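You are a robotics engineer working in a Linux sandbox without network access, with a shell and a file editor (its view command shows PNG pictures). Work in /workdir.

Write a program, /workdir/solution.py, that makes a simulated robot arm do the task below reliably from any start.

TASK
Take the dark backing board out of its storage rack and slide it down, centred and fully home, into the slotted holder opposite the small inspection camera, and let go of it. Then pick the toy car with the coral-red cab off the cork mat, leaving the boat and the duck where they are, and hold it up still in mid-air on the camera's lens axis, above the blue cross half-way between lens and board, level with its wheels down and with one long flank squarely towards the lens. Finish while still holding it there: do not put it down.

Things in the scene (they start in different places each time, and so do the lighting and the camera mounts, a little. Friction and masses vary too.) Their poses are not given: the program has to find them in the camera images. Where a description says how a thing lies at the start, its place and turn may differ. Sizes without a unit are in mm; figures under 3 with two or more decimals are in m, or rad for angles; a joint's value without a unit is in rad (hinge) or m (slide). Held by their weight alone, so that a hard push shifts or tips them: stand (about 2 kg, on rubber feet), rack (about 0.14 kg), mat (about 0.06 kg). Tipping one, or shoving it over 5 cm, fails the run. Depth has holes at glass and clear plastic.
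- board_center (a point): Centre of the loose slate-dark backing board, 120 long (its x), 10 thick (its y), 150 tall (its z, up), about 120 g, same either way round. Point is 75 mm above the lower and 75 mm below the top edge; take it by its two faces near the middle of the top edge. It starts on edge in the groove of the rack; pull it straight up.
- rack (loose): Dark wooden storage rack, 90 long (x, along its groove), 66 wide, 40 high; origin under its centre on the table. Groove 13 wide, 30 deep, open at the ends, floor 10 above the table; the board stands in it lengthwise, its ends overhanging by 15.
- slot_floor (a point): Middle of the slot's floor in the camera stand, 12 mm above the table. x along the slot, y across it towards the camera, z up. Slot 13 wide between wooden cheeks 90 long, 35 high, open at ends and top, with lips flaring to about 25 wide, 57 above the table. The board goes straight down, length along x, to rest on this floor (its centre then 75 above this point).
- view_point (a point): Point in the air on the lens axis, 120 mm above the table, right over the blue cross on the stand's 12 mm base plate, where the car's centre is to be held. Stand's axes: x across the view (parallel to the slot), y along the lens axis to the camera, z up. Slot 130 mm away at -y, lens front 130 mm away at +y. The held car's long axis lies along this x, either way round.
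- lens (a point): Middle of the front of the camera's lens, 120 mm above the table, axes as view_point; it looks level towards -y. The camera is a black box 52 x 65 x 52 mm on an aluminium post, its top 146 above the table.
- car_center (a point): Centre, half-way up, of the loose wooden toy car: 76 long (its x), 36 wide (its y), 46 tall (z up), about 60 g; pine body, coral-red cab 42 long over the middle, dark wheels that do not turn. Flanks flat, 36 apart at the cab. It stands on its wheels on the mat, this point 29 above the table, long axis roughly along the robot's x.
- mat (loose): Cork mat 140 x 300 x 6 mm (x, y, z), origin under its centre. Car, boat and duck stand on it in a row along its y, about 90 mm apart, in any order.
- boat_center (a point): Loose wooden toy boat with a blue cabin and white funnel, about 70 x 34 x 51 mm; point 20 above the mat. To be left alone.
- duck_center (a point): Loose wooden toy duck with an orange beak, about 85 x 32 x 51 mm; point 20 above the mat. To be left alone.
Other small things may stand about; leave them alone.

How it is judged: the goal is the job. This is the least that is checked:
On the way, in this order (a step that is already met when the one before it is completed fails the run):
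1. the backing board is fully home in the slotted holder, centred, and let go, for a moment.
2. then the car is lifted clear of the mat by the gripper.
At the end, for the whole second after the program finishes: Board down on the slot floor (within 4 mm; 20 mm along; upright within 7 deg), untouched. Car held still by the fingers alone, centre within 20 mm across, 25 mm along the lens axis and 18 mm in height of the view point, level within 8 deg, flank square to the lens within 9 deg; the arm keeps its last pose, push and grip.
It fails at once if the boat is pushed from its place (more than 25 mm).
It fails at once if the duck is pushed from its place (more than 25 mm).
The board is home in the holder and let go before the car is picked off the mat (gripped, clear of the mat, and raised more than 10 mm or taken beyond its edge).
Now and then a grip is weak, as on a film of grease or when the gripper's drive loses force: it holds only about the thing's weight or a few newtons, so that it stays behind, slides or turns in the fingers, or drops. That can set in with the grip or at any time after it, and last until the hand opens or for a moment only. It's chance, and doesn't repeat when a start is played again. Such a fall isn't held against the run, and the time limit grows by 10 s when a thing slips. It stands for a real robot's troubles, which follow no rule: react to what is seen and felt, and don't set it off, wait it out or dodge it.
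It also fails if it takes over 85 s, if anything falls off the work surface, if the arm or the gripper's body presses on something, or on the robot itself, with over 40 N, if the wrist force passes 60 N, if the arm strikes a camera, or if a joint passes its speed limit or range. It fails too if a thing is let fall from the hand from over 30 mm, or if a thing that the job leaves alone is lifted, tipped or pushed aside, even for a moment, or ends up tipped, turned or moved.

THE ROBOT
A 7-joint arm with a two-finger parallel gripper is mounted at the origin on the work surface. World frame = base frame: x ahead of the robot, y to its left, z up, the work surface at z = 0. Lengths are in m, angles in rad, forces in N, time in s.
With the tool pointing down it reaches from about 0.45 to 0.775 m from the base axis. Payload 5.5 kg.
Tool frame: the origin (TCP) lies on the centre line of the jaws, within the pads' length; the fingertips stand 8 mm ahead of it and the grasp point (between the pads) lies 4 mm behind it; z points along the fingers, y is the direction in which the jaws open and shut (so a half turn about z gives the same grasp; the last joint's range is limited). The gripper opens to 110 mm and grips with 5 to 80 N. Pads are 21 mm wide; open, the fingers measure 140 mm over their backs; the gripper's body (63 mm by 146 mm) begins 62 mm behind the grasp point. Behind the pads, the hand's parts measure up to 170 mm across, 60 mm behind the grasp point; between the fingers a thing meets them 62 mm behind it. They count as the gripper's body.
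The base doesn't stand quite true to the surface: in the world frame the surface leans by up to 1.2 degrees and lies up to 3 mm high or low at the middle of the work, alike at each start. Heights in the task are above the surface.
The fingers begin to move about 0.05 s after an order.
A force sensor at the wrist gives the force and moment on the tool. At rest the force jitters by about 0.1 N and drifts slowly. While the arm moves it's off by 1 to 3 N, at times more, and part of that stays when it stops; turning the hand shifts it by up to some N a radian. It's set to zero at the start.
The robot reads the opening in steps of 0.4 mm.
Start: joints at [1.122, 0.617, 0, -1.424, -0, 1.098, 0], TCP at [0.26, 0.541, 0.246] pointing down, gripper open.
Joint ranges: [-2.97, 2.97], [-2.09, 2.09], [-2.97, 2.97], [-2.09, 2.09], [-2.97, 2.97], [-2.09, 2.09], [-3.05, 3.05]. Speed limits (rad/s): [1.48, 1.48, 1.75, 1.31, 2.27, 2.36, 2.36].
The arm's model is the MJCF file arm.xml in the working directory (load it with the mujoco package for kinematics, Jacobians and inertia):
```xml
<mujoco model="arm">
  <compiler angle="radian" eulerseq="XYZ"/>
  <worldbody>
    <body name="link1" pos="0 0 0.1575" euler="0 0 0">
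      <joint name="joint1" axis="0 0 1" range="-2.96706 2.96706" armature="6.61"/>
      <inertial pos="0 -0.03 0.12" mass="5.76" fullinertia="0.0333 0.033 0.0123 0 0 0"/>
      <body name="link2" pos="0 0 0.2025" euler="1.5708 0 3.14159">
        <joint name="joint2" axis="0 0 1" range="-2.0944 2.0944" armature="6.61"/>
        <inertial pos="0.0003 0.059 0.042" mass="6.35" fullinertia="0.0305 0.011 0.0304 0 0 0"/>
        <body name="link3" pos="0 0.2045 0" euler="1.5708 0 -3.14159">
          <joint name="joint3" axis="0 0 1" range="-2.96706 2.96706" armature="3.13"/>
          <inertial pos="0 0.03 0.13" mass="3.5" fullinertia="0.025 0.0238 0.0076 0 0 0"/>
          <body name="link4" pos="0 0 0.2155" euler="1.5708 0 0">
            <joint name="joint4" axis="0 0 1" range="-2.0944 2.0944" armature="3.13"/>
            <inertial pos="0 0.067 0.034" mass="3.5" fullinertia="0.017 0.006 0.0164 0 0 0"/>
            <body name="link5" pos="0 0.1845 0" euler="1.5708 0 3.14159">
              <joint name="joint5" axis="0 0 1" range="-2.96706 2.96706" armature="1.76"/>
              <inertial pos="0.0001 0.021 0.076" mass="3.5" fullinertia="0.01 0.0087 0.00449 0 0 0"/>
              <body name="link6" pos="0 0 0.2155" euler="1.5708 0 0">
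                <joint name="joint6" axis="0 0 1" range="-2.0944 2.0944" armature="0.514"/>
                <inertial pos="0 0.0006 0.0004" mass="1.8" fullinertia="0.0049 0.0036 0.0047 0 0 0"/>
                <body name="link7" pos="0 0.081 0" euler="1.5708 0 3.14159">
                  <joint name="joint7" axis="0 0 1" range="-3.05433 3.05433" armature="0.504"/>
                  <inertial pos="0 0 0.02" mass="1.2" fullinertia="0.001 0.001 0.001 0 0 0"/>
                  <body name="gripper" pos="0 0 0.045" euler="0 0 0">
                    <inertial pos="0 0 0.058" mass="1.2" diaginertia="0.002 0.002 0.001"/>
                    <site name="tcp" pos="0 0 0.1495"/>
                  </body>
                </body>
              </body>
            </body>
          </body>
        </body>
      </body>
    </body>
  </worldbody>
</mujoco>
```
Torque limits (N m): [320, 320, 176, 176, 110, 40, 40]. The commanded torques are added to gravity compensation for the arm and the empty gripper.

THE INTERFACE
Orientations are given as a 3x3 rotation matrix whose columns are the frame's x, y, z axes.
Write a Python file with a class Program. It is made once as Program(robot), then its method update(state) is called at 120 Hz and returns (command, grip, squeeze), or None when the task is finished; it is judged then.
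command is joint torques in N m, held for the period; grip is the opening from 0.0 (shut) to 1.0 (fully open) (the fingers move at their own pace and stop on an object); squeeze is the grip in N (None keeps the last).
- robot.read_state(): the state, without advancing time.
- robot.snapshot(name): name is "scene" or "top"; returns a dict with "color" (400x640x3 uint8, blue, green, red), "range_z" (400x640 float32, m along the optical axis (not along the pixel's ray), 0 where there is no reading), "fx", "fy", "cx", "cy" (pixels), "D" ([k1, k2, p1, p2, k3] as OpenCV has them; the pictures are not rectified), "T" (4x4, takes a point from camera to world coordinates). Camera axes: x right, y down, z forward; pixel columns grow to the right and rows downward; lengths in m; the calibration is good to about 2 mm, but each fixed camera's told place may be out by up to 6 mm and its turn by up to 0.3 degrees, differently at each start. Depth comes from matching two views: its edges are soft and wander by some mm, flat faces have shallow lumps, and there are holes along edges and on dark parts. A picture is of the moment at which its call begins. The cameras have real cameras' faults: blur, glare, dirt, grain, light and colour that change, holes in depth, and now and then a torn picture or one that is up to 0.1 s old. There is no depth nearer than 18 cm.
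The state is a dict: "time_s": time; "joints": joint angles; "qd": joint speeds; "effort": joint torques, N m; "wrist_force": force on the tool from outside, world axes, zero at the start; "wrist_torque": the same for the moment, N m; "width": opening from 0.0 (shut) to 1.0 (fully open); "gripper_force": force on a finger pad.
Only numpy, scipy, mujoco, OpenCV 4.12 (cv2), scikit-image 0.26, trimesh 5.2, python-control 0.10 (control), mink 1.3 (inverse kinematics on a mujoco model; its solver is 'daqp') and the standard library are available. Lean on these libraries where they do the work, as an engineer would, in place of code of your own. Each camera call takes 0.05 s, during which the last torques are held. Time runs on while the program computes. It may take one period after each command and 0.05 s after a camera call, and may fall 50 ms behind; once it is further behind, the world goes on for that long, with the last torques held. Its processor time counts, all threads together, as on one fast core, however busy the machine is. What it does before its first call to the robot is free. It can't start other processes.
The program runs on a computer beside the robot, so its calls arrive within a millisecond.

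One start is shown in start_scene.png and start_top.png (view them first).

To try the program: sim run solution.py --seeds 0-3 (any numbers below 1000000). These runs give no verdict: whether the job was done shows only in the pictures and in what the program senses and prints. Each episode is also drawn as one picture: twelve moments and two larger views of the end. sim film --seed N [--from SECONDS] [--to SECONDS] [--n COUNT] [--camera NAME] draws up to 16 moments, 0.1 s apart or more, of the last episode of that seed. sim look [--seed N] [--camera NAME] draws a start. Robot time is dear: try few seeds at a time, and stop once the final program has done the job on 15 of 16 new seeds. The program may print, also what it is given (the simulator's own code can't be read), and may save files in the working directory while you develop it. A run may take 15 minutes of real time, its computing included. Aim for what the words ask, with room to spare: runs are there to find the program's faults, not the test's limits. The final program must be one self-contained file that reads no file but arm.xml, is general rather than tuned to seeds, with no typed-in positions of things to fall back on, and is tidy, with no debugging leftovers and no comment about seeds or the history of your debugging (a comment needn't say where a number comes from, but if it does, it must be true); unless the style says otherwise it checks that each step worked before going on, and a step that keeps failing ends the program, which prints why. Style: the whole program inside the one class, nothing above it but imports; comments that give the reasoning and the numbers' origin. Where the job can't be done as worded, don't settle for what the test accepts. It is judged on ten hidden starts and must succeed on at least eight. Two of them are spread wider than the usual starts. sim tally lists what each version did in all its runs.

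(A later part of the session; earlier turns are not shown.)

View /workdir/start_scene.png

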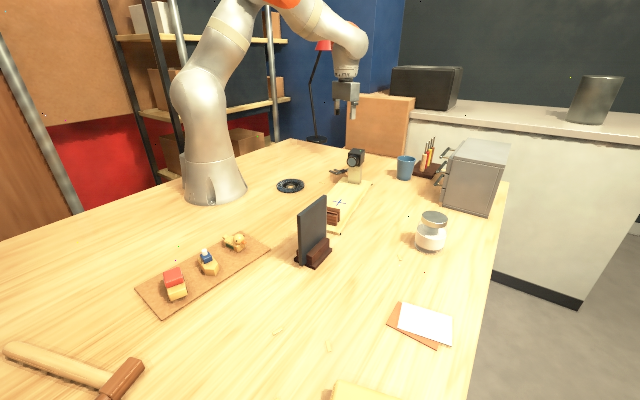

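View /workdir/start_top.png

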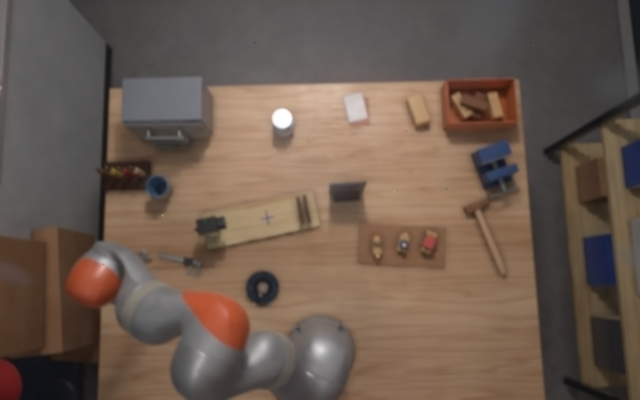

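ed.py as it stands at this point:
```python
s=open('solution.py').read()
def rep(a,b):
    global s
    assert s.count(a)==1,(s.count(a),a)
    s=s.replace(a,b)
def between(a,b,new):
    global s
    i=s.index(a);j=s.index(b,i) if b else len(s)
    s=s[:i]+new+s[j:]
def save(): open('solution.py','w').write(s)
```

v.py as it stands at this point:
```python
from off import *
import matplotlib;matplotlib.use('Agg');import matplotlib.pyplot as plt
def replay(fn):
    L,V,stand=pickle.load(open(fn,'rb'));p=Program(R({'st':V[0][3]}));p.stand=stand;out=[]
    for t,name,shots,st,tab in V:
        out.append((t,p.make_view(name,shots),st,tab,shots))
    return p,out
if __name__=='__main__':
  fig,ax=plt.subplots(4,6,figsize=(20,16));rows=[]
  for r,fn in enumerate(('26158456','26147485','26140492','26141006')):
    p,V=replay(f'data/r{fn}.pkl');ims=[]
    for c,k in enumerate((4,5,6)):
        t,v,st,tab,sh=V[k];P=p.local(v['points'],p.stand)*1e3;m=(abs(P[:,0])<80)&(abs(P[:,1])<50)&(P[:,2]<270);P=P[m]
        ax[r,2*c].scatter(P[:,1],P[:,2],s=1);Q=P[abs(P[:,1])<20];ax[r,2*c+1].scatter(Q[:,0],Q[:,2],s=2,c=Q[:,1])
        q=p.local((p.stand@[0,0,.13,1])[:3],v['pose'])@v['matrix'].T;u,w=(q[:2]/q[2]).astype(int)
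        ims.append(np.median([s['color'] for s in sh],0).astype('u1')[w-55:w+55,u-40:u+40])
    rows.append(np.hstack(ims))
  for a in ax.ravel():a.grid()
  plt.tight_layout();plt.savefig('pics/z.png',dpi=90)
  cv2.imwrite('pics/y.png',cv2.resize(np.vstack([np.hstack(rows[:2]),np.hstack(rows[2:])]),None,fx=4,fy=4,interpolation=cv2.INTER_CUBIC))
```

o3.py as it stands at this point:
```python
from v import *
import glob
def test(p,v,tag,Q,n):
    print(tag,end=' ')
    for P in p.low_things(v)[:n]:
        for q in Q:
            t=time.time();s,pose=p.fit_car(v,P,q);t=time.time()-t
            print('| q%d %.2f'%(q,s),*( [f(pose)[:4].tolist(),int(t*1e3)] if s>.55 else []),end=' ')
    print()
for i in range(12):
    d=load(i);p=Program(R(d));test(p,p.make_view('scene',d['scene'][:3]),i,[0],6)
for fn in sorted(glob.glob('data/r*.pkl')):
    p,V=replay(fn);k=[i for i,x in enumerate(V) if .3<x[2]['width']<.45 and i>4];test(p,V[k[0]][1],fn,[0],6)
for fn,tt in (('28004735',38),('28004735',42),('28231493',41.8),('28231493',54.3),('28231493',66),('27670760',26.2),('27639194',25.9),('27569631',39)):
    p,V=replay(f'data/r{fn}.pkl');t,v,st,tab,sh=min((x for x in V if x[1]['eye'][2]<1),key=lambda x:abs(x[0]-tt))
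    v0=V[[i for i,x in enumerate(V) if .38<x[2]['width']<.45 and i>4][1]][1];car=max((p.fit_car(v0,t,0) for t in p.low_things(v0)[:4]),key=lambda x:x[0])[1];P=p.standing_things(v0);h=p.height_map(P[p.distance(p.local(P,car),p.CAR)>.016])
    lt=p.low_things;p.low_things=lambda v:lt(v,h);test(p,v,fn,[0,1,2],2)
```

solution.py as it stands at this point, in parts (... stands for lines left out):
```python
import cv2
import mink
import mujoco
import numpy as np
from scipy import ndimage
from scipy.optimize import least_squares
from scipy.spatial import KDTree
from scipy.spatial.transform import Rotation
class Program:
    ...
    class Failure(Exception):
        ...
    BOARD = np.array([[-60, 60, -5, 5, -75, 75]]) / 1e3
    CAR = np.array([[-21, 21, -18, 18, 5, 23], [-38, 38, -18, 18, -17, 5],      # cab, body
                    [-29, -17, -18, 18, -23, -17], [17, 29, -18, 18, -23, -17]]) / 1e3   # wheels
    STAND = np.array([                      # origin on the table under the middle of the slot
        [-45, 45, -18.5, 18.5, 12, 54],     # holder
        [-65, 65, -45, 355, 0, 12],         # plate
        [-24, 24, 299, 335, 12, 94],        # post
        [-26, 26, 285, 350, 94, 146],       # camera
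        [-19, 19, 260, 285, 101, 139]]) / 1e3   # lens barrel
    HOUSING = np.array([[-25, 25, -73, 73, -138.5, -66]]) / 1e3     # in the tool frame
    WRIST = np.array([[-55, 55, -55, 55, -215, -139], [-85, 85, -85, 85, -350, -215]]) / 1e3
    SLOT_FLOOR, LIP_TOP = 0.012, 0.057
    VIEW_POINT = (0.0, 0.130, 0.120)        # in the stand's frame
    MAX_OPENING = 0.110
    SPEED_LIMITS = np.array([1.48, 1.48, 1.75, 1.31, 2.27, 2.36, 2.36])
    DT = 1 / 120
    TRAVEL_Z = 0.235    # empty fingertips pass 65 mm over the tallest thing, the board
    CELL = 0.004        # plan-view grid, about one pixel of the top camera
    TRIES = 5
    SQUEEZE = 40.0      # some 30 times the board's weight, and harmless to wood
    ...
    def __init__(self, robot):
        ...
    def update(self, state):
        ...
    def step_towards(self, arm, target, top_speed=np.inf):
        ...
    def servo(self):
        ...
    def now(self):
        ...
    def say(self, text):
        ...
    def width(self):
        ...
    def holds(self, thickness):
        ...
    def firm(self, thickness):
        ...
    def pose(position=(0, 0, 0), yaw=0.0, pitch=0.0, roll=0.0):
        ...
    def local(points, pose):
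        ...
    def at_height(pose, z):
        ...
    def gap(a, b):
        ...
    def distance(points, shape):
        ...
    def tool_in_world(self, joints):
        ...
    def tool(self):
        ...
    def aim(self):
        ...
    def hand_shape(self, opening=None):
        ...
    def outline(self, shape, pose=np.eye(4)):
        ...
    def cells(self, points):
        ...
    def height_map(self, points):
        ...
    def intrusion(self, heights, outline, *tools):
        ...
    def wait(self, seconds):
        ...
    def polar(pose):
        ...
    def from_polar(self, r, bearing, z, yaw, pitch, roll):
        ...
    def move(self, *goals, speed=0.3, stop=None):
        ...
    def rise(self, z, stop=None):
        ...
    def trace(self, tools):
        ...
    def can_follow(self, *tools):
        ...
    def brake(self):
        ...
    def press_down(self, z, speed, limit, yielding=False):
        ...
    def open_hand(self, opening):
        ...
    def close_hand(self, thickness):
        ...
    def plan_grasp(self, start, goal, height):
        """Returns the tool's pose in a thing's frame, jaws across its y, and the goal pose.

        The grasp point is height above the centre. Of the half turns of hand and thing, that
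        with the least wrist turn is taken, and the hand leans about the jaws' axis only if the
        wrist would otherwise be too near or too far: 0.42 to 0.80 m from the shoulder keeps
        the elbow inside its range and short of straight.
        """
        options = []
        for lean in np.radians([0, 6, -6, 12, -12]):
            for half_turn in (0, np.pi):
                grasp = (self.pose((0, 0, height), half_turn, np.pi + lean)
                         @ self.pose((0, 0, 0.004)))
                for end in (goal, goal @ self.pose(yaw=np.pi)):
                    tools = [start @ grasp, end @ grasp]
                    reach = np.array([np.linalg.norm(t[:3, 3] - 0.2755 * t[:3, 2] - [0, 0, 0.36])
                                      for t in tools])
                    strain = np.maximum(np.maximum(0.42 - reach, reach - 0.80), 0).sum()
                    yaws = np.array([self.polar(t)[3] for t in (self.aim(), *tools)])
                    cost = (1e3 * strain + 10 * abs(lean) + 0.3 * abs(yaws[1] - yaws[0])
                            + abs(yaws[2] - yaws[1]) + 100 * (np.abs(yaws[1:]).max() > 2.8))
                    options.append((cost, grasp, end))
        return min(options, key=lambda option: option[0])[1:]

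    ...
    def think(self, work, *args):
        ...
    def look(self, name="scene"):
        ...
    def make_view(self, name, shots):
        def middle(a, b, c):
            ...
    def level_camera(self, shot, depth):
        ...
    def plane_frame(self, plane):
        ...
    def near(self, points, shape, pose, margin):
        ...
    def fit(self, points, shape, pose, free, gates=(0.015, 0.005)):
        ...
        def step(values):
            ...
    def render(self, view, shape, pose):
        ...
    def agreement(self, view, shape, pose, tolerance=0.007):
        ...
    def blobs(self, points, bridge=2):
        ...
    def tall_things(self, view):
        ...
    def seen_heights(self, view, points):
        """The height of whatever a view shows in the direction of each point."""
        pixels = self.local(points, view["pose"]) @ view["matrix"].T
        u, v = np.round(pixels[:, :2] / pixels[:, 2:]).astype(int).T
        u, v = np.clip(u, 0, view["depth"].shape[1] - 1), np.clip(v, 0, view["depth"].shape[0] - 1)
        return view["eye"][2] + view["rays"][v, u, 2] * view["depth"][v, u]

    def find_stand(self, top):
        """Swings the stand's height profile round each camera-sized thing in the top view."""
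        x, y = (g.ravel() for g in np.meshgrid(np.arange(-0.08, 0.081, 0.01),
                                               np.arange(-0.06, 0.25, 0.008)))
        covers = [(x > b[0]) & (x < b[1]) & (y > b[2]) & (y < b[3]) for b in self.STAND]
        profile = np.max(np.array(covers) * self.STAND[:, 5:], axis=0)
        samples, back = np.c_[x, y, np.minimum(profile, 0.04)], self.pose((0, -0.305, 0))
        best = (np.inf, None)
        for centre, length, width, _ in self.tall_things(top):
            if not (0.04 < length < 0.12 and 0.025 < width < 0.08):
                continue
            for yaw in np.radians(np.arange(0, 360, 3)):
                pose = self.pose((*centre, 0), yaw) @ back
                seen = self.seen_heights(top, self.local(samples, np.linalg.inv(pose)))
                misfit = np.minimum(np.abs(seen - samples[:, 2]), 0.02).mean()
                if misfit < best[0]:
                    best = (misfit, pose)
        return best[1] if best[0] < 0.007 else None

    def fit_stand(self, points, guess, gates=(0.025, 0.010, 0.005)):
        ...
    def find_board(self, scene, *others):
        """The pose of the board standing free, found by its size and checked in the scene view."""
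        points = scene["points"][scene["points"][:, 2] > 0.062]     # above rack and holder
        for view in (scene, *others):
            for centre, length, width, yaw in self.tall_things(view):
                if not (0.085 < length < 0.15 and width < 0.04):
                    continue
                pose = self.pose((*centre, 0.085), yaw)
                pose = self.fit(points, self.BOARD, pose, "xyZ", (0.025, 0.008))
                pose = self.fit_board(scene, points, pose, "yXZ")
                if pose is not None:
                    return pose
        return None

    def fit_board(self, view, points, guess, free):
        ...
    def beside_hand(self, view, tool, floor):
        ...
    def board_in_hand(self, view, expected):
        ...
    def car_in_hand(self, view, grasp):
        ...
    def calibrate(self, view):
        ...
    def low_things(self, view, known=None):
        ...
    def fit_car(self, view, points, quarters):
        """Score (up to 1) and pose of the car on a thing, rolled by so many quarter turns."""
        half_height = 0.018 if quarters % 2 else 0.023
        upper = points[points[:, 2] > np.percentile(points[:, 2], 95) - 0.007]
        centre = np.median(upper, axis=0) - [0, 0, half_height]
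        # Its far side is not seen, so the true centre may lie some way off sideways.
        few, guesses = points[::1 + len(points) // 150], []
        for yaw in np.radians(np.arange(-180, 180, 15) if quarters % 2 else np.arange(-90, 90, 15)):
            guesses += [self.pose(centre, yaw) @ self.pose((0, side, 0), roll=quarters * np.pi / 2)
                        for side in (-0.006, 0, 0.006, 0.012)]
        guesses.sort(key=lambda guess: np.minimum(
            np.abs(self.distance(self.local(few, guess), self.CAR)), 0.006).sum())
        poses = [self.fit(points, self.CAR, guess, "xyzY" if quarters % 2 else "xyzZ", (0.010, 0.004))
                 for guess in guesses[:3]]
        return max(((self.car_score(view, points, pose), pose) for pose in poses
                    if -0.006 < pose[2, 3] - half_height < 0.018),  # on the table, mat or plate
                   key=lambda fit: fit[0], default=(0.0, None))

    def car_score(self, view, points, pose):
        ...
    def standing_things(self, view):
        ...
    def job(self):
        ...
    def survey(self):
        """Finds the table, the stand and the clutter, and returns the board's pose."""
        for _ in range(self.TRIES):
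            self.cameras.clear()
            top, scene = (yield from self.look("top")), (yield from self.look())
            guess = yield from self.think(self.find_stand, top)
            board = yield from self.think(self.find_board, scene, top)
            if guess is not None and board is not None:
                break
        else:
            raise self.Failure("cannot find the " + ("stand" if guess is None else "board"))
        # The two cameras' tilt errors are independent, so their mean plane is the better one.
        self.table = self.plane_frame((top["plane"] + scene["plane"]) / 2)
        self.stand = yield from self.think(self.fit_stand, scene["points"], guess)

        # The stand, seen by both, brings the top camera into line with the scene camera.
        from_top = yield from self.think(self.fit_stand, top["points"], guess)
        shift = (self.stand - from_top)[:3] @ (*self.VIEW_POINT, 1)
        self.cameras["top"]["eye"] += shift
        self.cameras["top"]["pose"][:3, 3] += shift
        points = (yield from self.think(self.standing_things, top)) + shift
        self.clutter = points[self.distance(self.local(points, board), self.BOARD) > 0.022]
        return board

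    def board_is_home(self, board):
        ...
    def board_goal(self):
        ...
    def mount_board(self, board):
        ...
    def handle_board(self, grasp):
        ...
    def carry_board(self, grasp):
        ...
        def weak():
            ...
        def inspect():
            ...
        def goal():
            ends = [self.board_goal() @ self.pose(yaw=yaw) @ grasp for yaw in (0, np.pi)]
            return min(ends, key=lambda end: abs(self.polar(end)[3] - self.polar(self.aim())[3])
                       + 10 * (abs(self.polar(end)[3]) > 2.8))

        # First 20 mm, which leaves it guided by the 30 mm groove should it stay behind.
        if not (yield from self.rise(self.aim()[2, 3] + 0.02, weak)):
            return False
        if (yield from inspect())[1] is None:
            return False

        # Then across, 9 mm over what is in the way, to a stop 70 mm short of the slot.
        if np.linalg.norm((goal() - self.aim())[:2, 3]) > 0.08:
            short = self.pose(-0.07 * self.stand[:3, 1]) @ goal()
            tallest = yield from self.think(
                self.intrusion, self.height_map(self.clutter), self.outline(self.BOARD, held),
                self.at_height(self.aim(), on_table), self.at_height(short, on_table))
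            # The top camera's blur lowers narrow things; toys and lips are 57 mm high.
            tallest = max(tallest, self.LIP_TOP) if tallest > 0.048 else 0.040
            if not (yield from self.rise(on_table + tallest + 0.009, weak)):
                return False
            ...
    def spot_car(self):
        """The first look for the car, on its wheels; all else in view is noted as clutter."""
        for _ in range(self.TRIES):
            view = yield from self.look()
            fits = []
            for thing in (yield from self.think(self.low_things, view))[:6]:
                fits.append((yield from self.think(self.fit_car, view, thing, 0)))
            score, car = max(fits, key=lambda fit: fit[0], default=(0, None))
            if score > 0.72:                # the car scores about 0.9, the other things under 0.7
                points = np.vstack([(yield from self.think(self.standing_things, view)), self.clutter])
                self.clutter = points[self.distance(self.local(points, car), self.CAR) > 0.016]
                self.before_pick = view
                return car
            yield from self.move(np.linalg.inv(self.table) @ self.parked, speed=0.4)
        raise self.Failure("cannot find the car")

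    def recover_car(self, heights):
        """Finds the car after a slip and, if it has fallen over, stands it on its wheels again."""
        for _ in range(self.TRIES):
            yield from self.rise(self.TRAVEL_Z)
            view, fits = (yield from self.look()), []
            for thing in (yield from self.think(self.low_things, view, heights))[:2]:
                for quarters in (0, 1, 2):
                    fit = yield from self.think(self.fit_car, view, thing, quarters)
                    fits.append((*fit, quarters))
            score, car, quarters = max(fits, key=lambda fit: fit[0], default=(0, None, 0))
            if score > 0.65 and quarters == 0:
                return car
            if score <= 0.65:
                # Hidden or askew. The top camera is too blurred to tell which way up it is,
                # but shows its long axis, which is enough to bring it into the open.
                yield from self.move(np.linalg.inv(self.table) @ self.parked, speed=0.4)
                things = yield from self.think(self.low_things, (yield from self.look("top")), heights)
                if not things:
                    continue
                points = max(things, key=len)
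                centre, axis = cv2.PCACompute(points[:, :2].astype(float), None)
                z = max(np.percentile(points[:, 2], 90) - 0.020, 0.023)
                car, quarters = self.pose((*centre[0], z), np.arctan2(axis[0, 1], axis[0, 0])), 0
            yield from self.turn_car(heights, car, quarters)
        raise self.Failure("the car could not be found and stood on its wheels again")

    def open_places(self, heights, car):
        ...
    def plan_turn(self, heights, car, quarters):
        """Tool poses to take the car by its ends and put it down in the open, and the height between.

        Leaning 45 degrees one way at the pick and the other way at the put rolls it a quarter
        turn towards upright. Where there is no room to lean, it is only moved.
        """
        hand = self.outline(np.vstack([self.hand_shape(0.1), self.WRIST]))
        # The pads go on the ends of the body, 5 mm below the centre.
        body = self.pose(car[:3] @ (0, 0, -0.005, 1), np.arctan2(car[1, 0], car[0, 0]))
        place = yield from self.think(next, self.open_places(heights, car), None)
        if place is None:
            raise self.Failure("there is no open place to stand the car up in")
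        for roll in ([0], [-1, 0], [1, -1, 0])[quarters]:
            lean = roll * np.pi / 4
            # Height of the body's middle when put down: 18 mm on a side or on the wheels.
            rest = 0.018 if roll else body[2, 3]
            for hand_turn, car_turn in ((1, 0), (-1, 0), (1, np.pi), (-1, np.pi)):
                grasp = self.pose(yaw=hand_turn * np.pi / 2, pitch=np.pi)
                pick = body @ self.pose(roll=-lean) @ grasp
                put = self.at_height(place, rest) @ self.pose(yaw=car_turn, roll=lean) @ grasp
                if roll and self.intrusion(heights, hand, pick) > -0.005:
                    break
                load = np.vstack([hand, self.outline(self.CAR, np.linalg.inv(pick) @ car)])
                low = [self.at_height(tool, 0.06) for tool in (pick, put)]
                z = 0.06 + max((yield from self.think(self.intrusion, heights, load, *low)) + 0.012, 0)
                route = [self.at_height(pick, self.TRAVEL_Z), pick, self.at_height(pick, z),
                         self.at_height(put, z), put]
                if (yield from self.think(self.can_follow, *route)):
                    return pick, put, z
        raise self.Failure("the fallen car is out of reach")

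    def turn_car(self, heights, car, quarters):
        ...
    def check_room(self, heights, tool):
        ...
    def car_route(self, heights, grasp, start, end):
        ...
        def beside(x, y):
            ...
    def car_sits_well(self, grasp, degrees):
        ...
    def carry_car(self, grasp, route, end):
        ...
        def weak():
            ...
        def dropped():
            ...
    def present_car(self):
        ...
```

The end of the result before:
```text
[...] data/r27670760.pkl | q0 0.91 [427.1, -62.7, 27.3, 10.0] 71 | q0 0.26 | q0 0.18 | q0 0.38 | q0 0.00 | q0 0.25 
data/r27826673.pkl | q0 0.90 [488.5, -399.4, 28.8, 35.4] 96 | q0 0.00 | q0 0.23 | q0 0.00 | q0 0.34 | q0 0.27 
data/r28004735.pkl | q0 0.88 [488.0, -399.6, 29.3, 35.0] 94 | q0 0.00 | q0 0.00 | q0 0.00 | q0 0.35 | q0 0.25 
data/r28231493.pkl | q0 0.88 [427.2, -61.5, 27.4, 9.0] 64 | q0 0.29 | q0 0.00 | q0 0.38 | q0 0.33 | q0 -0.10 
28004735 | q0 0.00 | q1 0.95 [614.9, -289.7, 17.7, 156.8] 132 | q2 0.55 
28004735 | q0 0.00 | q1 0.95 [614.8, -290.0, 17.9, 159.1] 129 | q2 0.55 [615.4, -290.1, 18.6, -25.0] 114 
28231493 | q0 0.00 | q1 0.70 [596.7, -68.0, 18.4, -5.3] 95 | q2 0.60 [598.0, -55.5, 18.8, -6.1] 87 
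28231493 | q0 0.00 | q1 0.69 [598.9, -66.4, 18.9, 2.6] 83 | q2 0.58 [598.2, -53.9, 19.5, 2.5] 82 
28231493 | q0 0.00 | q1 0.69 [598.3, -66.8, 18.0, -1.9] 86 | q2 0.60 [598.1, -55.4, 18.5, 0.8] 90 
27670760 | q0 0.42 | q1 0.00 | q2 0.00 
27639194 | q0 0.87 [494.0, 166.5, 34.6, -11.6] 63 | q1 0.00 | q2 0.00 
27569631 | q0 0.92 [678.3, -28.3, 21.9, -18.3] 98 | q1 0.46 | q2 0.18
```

```bash
cd /workdir; python - <<'E'
from ed import *
between("        few, guesses = points","        guesses.sort",'''        few, roll = points[::1 + len(points) // 150], quarters * np.pi / 2
        turns = [self.pose(centre, yaw) for yaw in np.radians(np.arange(-90, 90, 15))]
        shifts = [self.pose((0, side, 0), roll=roll) for side in np.linspace(-0.012, 0.012, 5)]
        guesses = [turn @ shift for turn in turns for shift in shifts]
''')
rep("guesses[:3]","guesses[:2]")
rep("for quarters in (0, 1, 2):","for quarters in (0, 1, -1, 2):")
rep("([0], [-1, 0], [1, -1, 0])[quarters]","{0: [0], 1: [-1, 0], -1: [1, 0], 2: [1, -1, 0]}[quarters]")
between("            fits = []\n            for thing in","                points = np.vstack",'''            score, car = 0.0, None
            for thing in (yield from self.think(self.low_things, view))[:6]:
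                fit = yield from self.think(self.fit_car, view, thing, 0)
                score, car = max((score, car), fit, key=lambda fit: fit[0])
                if score > 0.8:
                    break
            if score > 0.65:                # the car scores about 0.9, boat and duck under 0.5
''')
save()
E
sed -i 's/\[0,1,2\],2/[0,1,-1,2],2/;s/^for i in range(12)/for i in (1,8,10)/' o3.py; OMP_NUM_THREADS=1 python o3.py | cut -c1-210
(cat solution.py tail.py; sed s/ROOF/True/ inj2.py) > dev_f.py; sim run dev_f.py --seeds 2| grep -v "board in"
```

```text
1 | q0 0.58 [412.6, -218.3, 27.9, 69.0] 39 | q0 0.00 | q0 0.46 | q0 0.18 | q0 0.30 | q0 0.00 
8 | q0 0.87 [527.8, -330.0, 29.0, 11.5] 69 | q0 0.48 | q0 0.00 | q0 0.38 | q0 -0.08 | q0 -0.26 
10 | q0 0.89 [488.4, -399.4, 29.0, 35.6] 63 | q0 0.00 | q0 0.76 [525.1, -13.4, 26.6, -10.4] 35 | q0 0.25 | q0 0.35 | q0 0.00 
data/r26140492.pkl | q0 0.92 [427.2, -61.7, 27.6, 9.8] 47 | q0 0.00 | q0 0.11 | q0 0.39 | q0 0.00 | q0 0.30 
data/r26141006.pkl | q0 0.90 [433.2, -198.0, 28.0, 19.5] 49 | q0 0.27 | q0 0.00 | q0 0.29 | q0 -0.08 | q0 0.29 
data/r26147485.pkl | q0 0.92 [411.4, -215.9, 28.6, -23.2] 55 | q0 0.00 | q0 0.24 | q0 0.32 | q0 0.22 | q0 0.00 
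data/r26158456.pkl | q0 0.94 [405.7, -418.0, 28.8, 8.9] 64 | q0 0.00 | q0 0.38 | q0 0.00 | q0 0.52 | q0 0.27 
data/r26614546.pkl | q0 0.90 [417.3, -113.3, 28.2, 1.1] 49 | q0 0.00 | q0 0.00 | q0 0.00 | q0 0.11 | q0 0.00 
data/r26615515.pkl | q0 0.90 [380.4, -246.9, 28.4, -13.4] 51 | q0 0.00 | q0 0.30 | q0 0.00 | q0 0.00 | q0 0.25 
data/r26618076.pkl | q0 0.90 [451.4, -163.8, 28.8, 6.7] 56 | q0 0.00 | q0 0.00 | q0 0.00 | q0 0.37 | q0 0.33 
data/r26620955.pkl | q0 0.91 [426.7, -306.7, 28.5, 10.7] 58 | q0 0.00 | q0 0.00 | q0 0.14 | q0 0.37 | q0 0.30 
data/r27027757.pkl | q0 0.91 [469.4, -292.2, 28.1, 6.6] 63 | q0 0.00 | q0 0.00 | q0 0.32 | q0 0.38 | q0 0.26 
data/r27312247.pkl | q0 0.89 [412.3, -214.5, 28.3, -27.9] 51 | q0 0.00 | q0 0.15 | q0 0.27 | q0 0.24 | q0 0.50 
data/r27444625.pkl | q0 0.90 [470.1, -291.9, 28.1, 6.8] 60 | q0 0.37 | q0 0.00 | q0 0.31 | q0 0.00 | q0 0.28 
data/r27550738.pkl | q0 0.91 [424.8, -129.4, 29.7, 19.4] 52 | q0 0.00 | q0 0.00 | q0 0.37 | q0 0.30 | q0 0.60 [85.9, -11.6, 28.3, -94.1] 50 
data/r27569631.pkl | q0 0.91 [488.3, -399.6, 29.1, 35.9] 66 | q0 0.00 | q0 0.24 | q0 0.33 | q0 0.34 | q0 0.27 
data/r27639194.pkl | q0 0.91 [433.0, -197.8, 28.8, 20.5] 43 | q0 0.00 | q0 0.00 | q0 0.25 | q0 -0.08 | q0 0.27 
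data/r27670760.pkl | q0 0.91 [427.1, -62.7, 27.3, 10.0] 48 | q0 0.26 | q0 0.18 | q0 0.38 | q0 0.00 | q0 0.25 
data/r27826673.pkl | q0 0.90 [488.5, -399.4, 28.8, 35.4] 66 | q0 0.00 | q0 0.21 | q0 0.00 | q0 0.34 | q0 0.27 
data/r28004735.pkl | q0 0.88 [488.0, -399.6, 29.3, 35.0] 63 | q0 0.00 | q0 0.00 | q0 0.00 | q0 0.35 | q0 0.25 
data/r28231493.pkl | q0 0.88 [427.2, -61.5, 27.4, 9.0] 43 | q0 0.29 | q0 0.00 | q0 0.38 | q0 0.33 | q0 -0.19 
28004735 | q0 0.00 | q1 0.62 [611.0, -300.6, 17.7, -22.2] 87 | q-1 0.95 [614.9, -289.7, 17.7, -23.2] 85 | q2 0.55 
28004735 | q0 0.00 | q1 0.62 [610.7, -301.0, 18.0, -24.1] 80 | q-1 0.95 [614.8, -290.0, 17.9, -20.9] 81 | q2 0.55 [615.4, -290.1, 18.6, -25.0] 76 
28231493 | q0 0.00 | q1 0.70 [596.7, -68.0, 18.4, -5.3] 61 | q-1 0.87 [597.7, -55.7, 18.3, -4.0] 63 | q2 0.60 [598.0, -55.5, 18.8, -6.1] 58 
28231493 | q0 0.00 | q1 0.69 [598.9, -66.4, 18.9, 2.6] 51 | q-1 0.81 [599.5, -53.7, 18.7, 1.2] 59 | q2 0.58 [598.2, -53.9, 19.5, 2.5] 54 
28231493 | q0 0.00 | q1 0.69 [598.3, -66.8, 18.0, -1.9] 51 | q-1 0.86 [598.5, -54.1, 17.9, -1.2] 61 | q2 0.60 [598.1, -55.4, 18.5, 0.8] 61 
27670760 | q0 0.42 | q1 0.00 | q-1 0.00 | q2 0.00 
27639194 | q0 0.87 [494.0, 166.5, 34.6, -11.6] 39 | q1 0.00 | q-1 0.00 | q2 0.00 
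27569631 | q0 0.92 [678.3, -28.3, 21.9, -18.3] 63 | q1 0.33 | q-1 0.46 | q2 0.18 
seed 2: ran (83.57 s, 0.46 s of it while the program computed)
  peaks (forces smoothed over 0.04 s; joint_speed as a share of its limit): {'wrist_N': 12.87, 'joint_speed': 0.74}
  printed:
     14.9 s    in stand [0.3, -0.4, 91.0, 179.9, -0.3, -0.2]
     16.4 s    in stand [-0.1, 0.2, 86.0, 179.2, -0.5, -0.9]
     16.4 s  the board is home and let go
     16.8 s    car q0 0.88 [425.8, -62.1, 27.5, 9.1, 0.0, 0.0]
     16.8 s  the car is not standing free on its wheels; taking it by its ends
     16.9 s    turn from [425.8, -62.1, 27.5, 9.1, 0.0, 0.0] pick [425.8, -62.1, 22.5, -80.9, 0.0, 180.0] put [597.0, -59.9, 22.5, -95.7, 0.0, -180.0] z 0.060
     26.9 s    car q0 0.84 [594.7, -58.8, 22.9, -5.6, 0.0, 0.0]
     27.0 s  FORCE side
     27.0 s  the car is not standing free on its wheels; taking it by its ends
     27.0 s    turn from [594.7, -58.8, 22.9, -5.6, 0.0, 0.0] pick [594.7, -58.8, 17.9, -95.6, 45.0, 180.0] put [597.0, -59.9, 18.0, -95.7, -45.0, -180.0] z 0.060
     37.8 s    car q1 0.70 [596.1, -67.2, 18.5, -5.9, 0.0, 90.0]
     37.8 s    car q-1 0.82 [597.6, -54.2, 18.5, -6.0, 0.0, -90.0]
     37.9 s    car q2 0.61 [597.2, -55.2, 19.3, -4.1, 0.0, 180.0]
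     37.9 s  the car is not standing free on its wheels; taking it by its ends
     37.9 s  FORCE roof
     38.0 s    turn from [597.6, -54.2, 18.5, -6.0, 0.0, -90.0] pick [597.0, -59.2, 18.5, -96.0, 45.0, 180.0] put [597.0, -59.9, 18.0, -95.7, -45.0, -180.0] z 0.060
     50.0 s    car q2 0.89 [596.8, -59.8, 23.7, -5.6, 0.0, 180.0]
     50.0 s  the car is not standing free on its wheels; taking it by its ends
     50.1 s    turn from [596.8, -59.8, 23.7, -5.6, 0.0, 180.0] pick [596.8, -59.8, 28.7, -95.6, -45.0, -180.0] put [597.0, -59.9, 18.0, -95.7, 45.0, -180.0] z 0.060
     59.2 s    car q1 0.71 [596.9, -67.7, 18.2, -5.8, 0.0, 90.0]
     59.3 s    car q-1 0.88 [598.2, -55.0, 18.0, -6.1, 0.0, -90.0]
     59.4 s    car q2 0.60 [598.1, -55.7, 18.7, -4.6, 0.0, 180.0]
     59.4 s  the car is not standing free on its wheels; taking it by its ends
     59.4 s    turn from [598.2, -55.0, 18.0, -6.1, 0.0, -90.0] pick [597.6, -59.9, 18.0, -96.1, -45.0, -180.0] put [597.0, -59.9, 18.0, -95.7, 45.0, -180.0] z 0.060
     71.7 s    car q0 0.86 [595.6, -59.0, 23.1, -6.3, 0.0, 0.0]
     71.9 s    route 4 z 0.095
     78.2 s    car in hand [1.3, -0.0, -1.7, 0.0, -3.7, -0.0]
     81.9 s    car in hand [0.7, -0.0, -2.2, -0.0, -3.5, -0.0]
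     82.3 s  holding the car at the view point
    data/r28539274.pkl
seed 2 drawn, picture: /workdir/pics/film_35_2.png
1 run
```

```bash
cd /workdir; python - <<'E'
from ed import *
rep('''wrist would otherwise be too near or too far: 0.42 to 0.80 m from the shoulder keeps
        the elbow inside its range and short of straight.''','''wrist (0.2755 m behind the tool point) would otherwise be too near or too far: 0.425 to
        0.78 m from the base axis keeps the elbow inside its range and short of straight.''')
between("                    reach = np.array","                    yaws =",'''                    reach = np.array([np.hypot(*(t[:2, 3] - 0.2755 * t[:2, 2])) for t in tools])
                    strain = np.abs(reach - np.clip(reach, 0.425, 0.78)).sum()
''')
rep('''            short = self.pose(-0.07 * self.stand[:3, 1]) @ goal()
''','''            short = self.pose(-0.07 * self.stand[:3, 1]) @ goal()
            short[:2, 3] *= max(1.0, 0.44 / np.hypot(*short[:2, 3]))    # within the arm's reach
''')
between("    def find_stand","        x, y = (g.ravel()",'''    def find_stand(self, view):
        """Swings the stand's height profile round each camera-sized thing in a view."""
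''')
rep("in self.tall_things(top):","in self.tall_things(view):")
rep("self.seen_heights(top, ","self.seen_heights(view, ")
rep("                misfit = np.minimum(np.abs(seen - samples[:, 2]), 0.02).mean()\n","""                errors = np.minimum(np.abs(seen - samples[:, 2]), 0.02)
                shown = seen < 0.065        # anything taller only hides that part
                misfit = errors[shown].mean() if shown.mean() > 0.5 else np.inf
""")
rep("            guess = yield from self.think(self.find_stand, top)\n","""            guess = yield from self.think(self.find_stand, top)
            if guess is None:
                guess = yield from self.think(self.find_stand, scene)
""")
rep("return best[1] if best[0] < 0.007 else None","self.dbg = best[0]\n        return best[1] if best[0] < 0.007 else None")
save()
E
cat > o6.py <<'E'
from v import *
for i in range(12):
    d=load(i);p=Program(R(d));top=p.make_view('top',d['top'][:3]);sc=p.make_view('scene',d['scene'][:3]);o=[]
    for v in(top,sc):
        t=time.time();g=p.find_stand(v);o+=[round(p.dbg*1e3,1),int((time.time()-t)*1e3),None if g is None else f(p.fit_stand(sc['points'],g))[[0,1,3]]]
    print(i,*o)
E
OMP_NUM_THREADS=1 python o6.py; sed -i '/self.dbg/d' solution.py
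(sed 's/np.clip(reach, 0.425, 0.78)/np.clip(reach, 0.49, 0.61)/' solution.py; cat tail.py) > dev_g.py; sim run dev_g.py --seeds 11
```

```text
0 4.4 34 [445.1 -57.8 -14.1] 4.2 40 [445.1 -57.8 -14.1]
1 4.4 25 [501.4 115.   12.9] 6.1 24 [501.4 115.   12.9]
2 4.4 30 [443.9 146.5 -11.9] 5.1 25 [443.9 146.5 -11.9]
3 4.6 26 [478.5  36.5  -6.7] 5.7 31 [478.5  36.5  -6.7]
4 4.8 52 [528.1  51.7 -12.1] 4.9 47 [528.1  51.7 -12.1]
5 4.5 51 [483.6  99.9  -6.1] 5.2 50 [483.6  99.9  -6.1]
6 4.4 45 [480.3  30.7  -3.4] 5.0 49 [480.3  30.7  -3.4]
7 4.6 49 [488.1 136.4  -8.2] 4.6 39 [488.1 136.4  -8.2]
8 4.4 52 [558.6 102.    2.9] 5.7 52 [558.6 102.    2.9]
9 4.6 27 [593.4  67.1   7.9] 5.8 36 [593.4  67.1   7.9]
10 4.4 53 [544.2 -16.6 -10.4] 3.8 28 [544.2 -16.6 -10.4]
11 4.4 41 [412.2 136.2 -13.5] 4.8 36 [412.2 136.2 -13.5]
seed 11: ran (29.88 s, 0.1 s of it while the program computed)
  peaks (forces smoothed over 0.04 s; joint_speed as a share of its limit): {'wrist_N': 5.23, 'joint_speed': 0.72}
  printed:
      7.5 s    board in hand [0.8, 0.5, -1.1, 0.0, 0.0, 0.0] z 0.033
      9.5 s    board in hand [-3.5, 2.7, 0.4, 0.0, -0.5, 0.0] z 0.049
     11.3 s    board in hand [2.0, 2.5, -0.9, 0.0, 0.0, -0.0] z 0.049
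     12.8 s    board in hand [2.8, 2.3, -4.0, -0.0, -1.5, -0.0] z 0.066
     16.3 s    board in hand [3.9, 2.5, 3.3, -0.0, -0.5, 0.0] z 0.008
     16.3 s    in stand [-1.2, -0.4, 85.9, 180.0, -0.5, -0.0]
     17.8 s    in stand [-0.9, 0.6, 87.6, 178.9, -0.5, -0.8]
     17.8 s  the board is home and let go
     18.2 s    car q0 0.91 [424.7, -129.7, 29.5, 17.5, 0.0, 0.0]
     18.3 s    route 4 z 0.095
     24.3 s    car in hand [3.0, 0.0, -0.3, -0.0, -1.4, -0.0]
     28.2 s    car in hand [3.5, 0.0, -5.6, -0.0, -0.2, 0.0]
     28.6 s  holding the car at the view point
    data/r28681080.pkl
seed 11 drawn, picture: /workdir/pics/film_36_11.png
1 run
```

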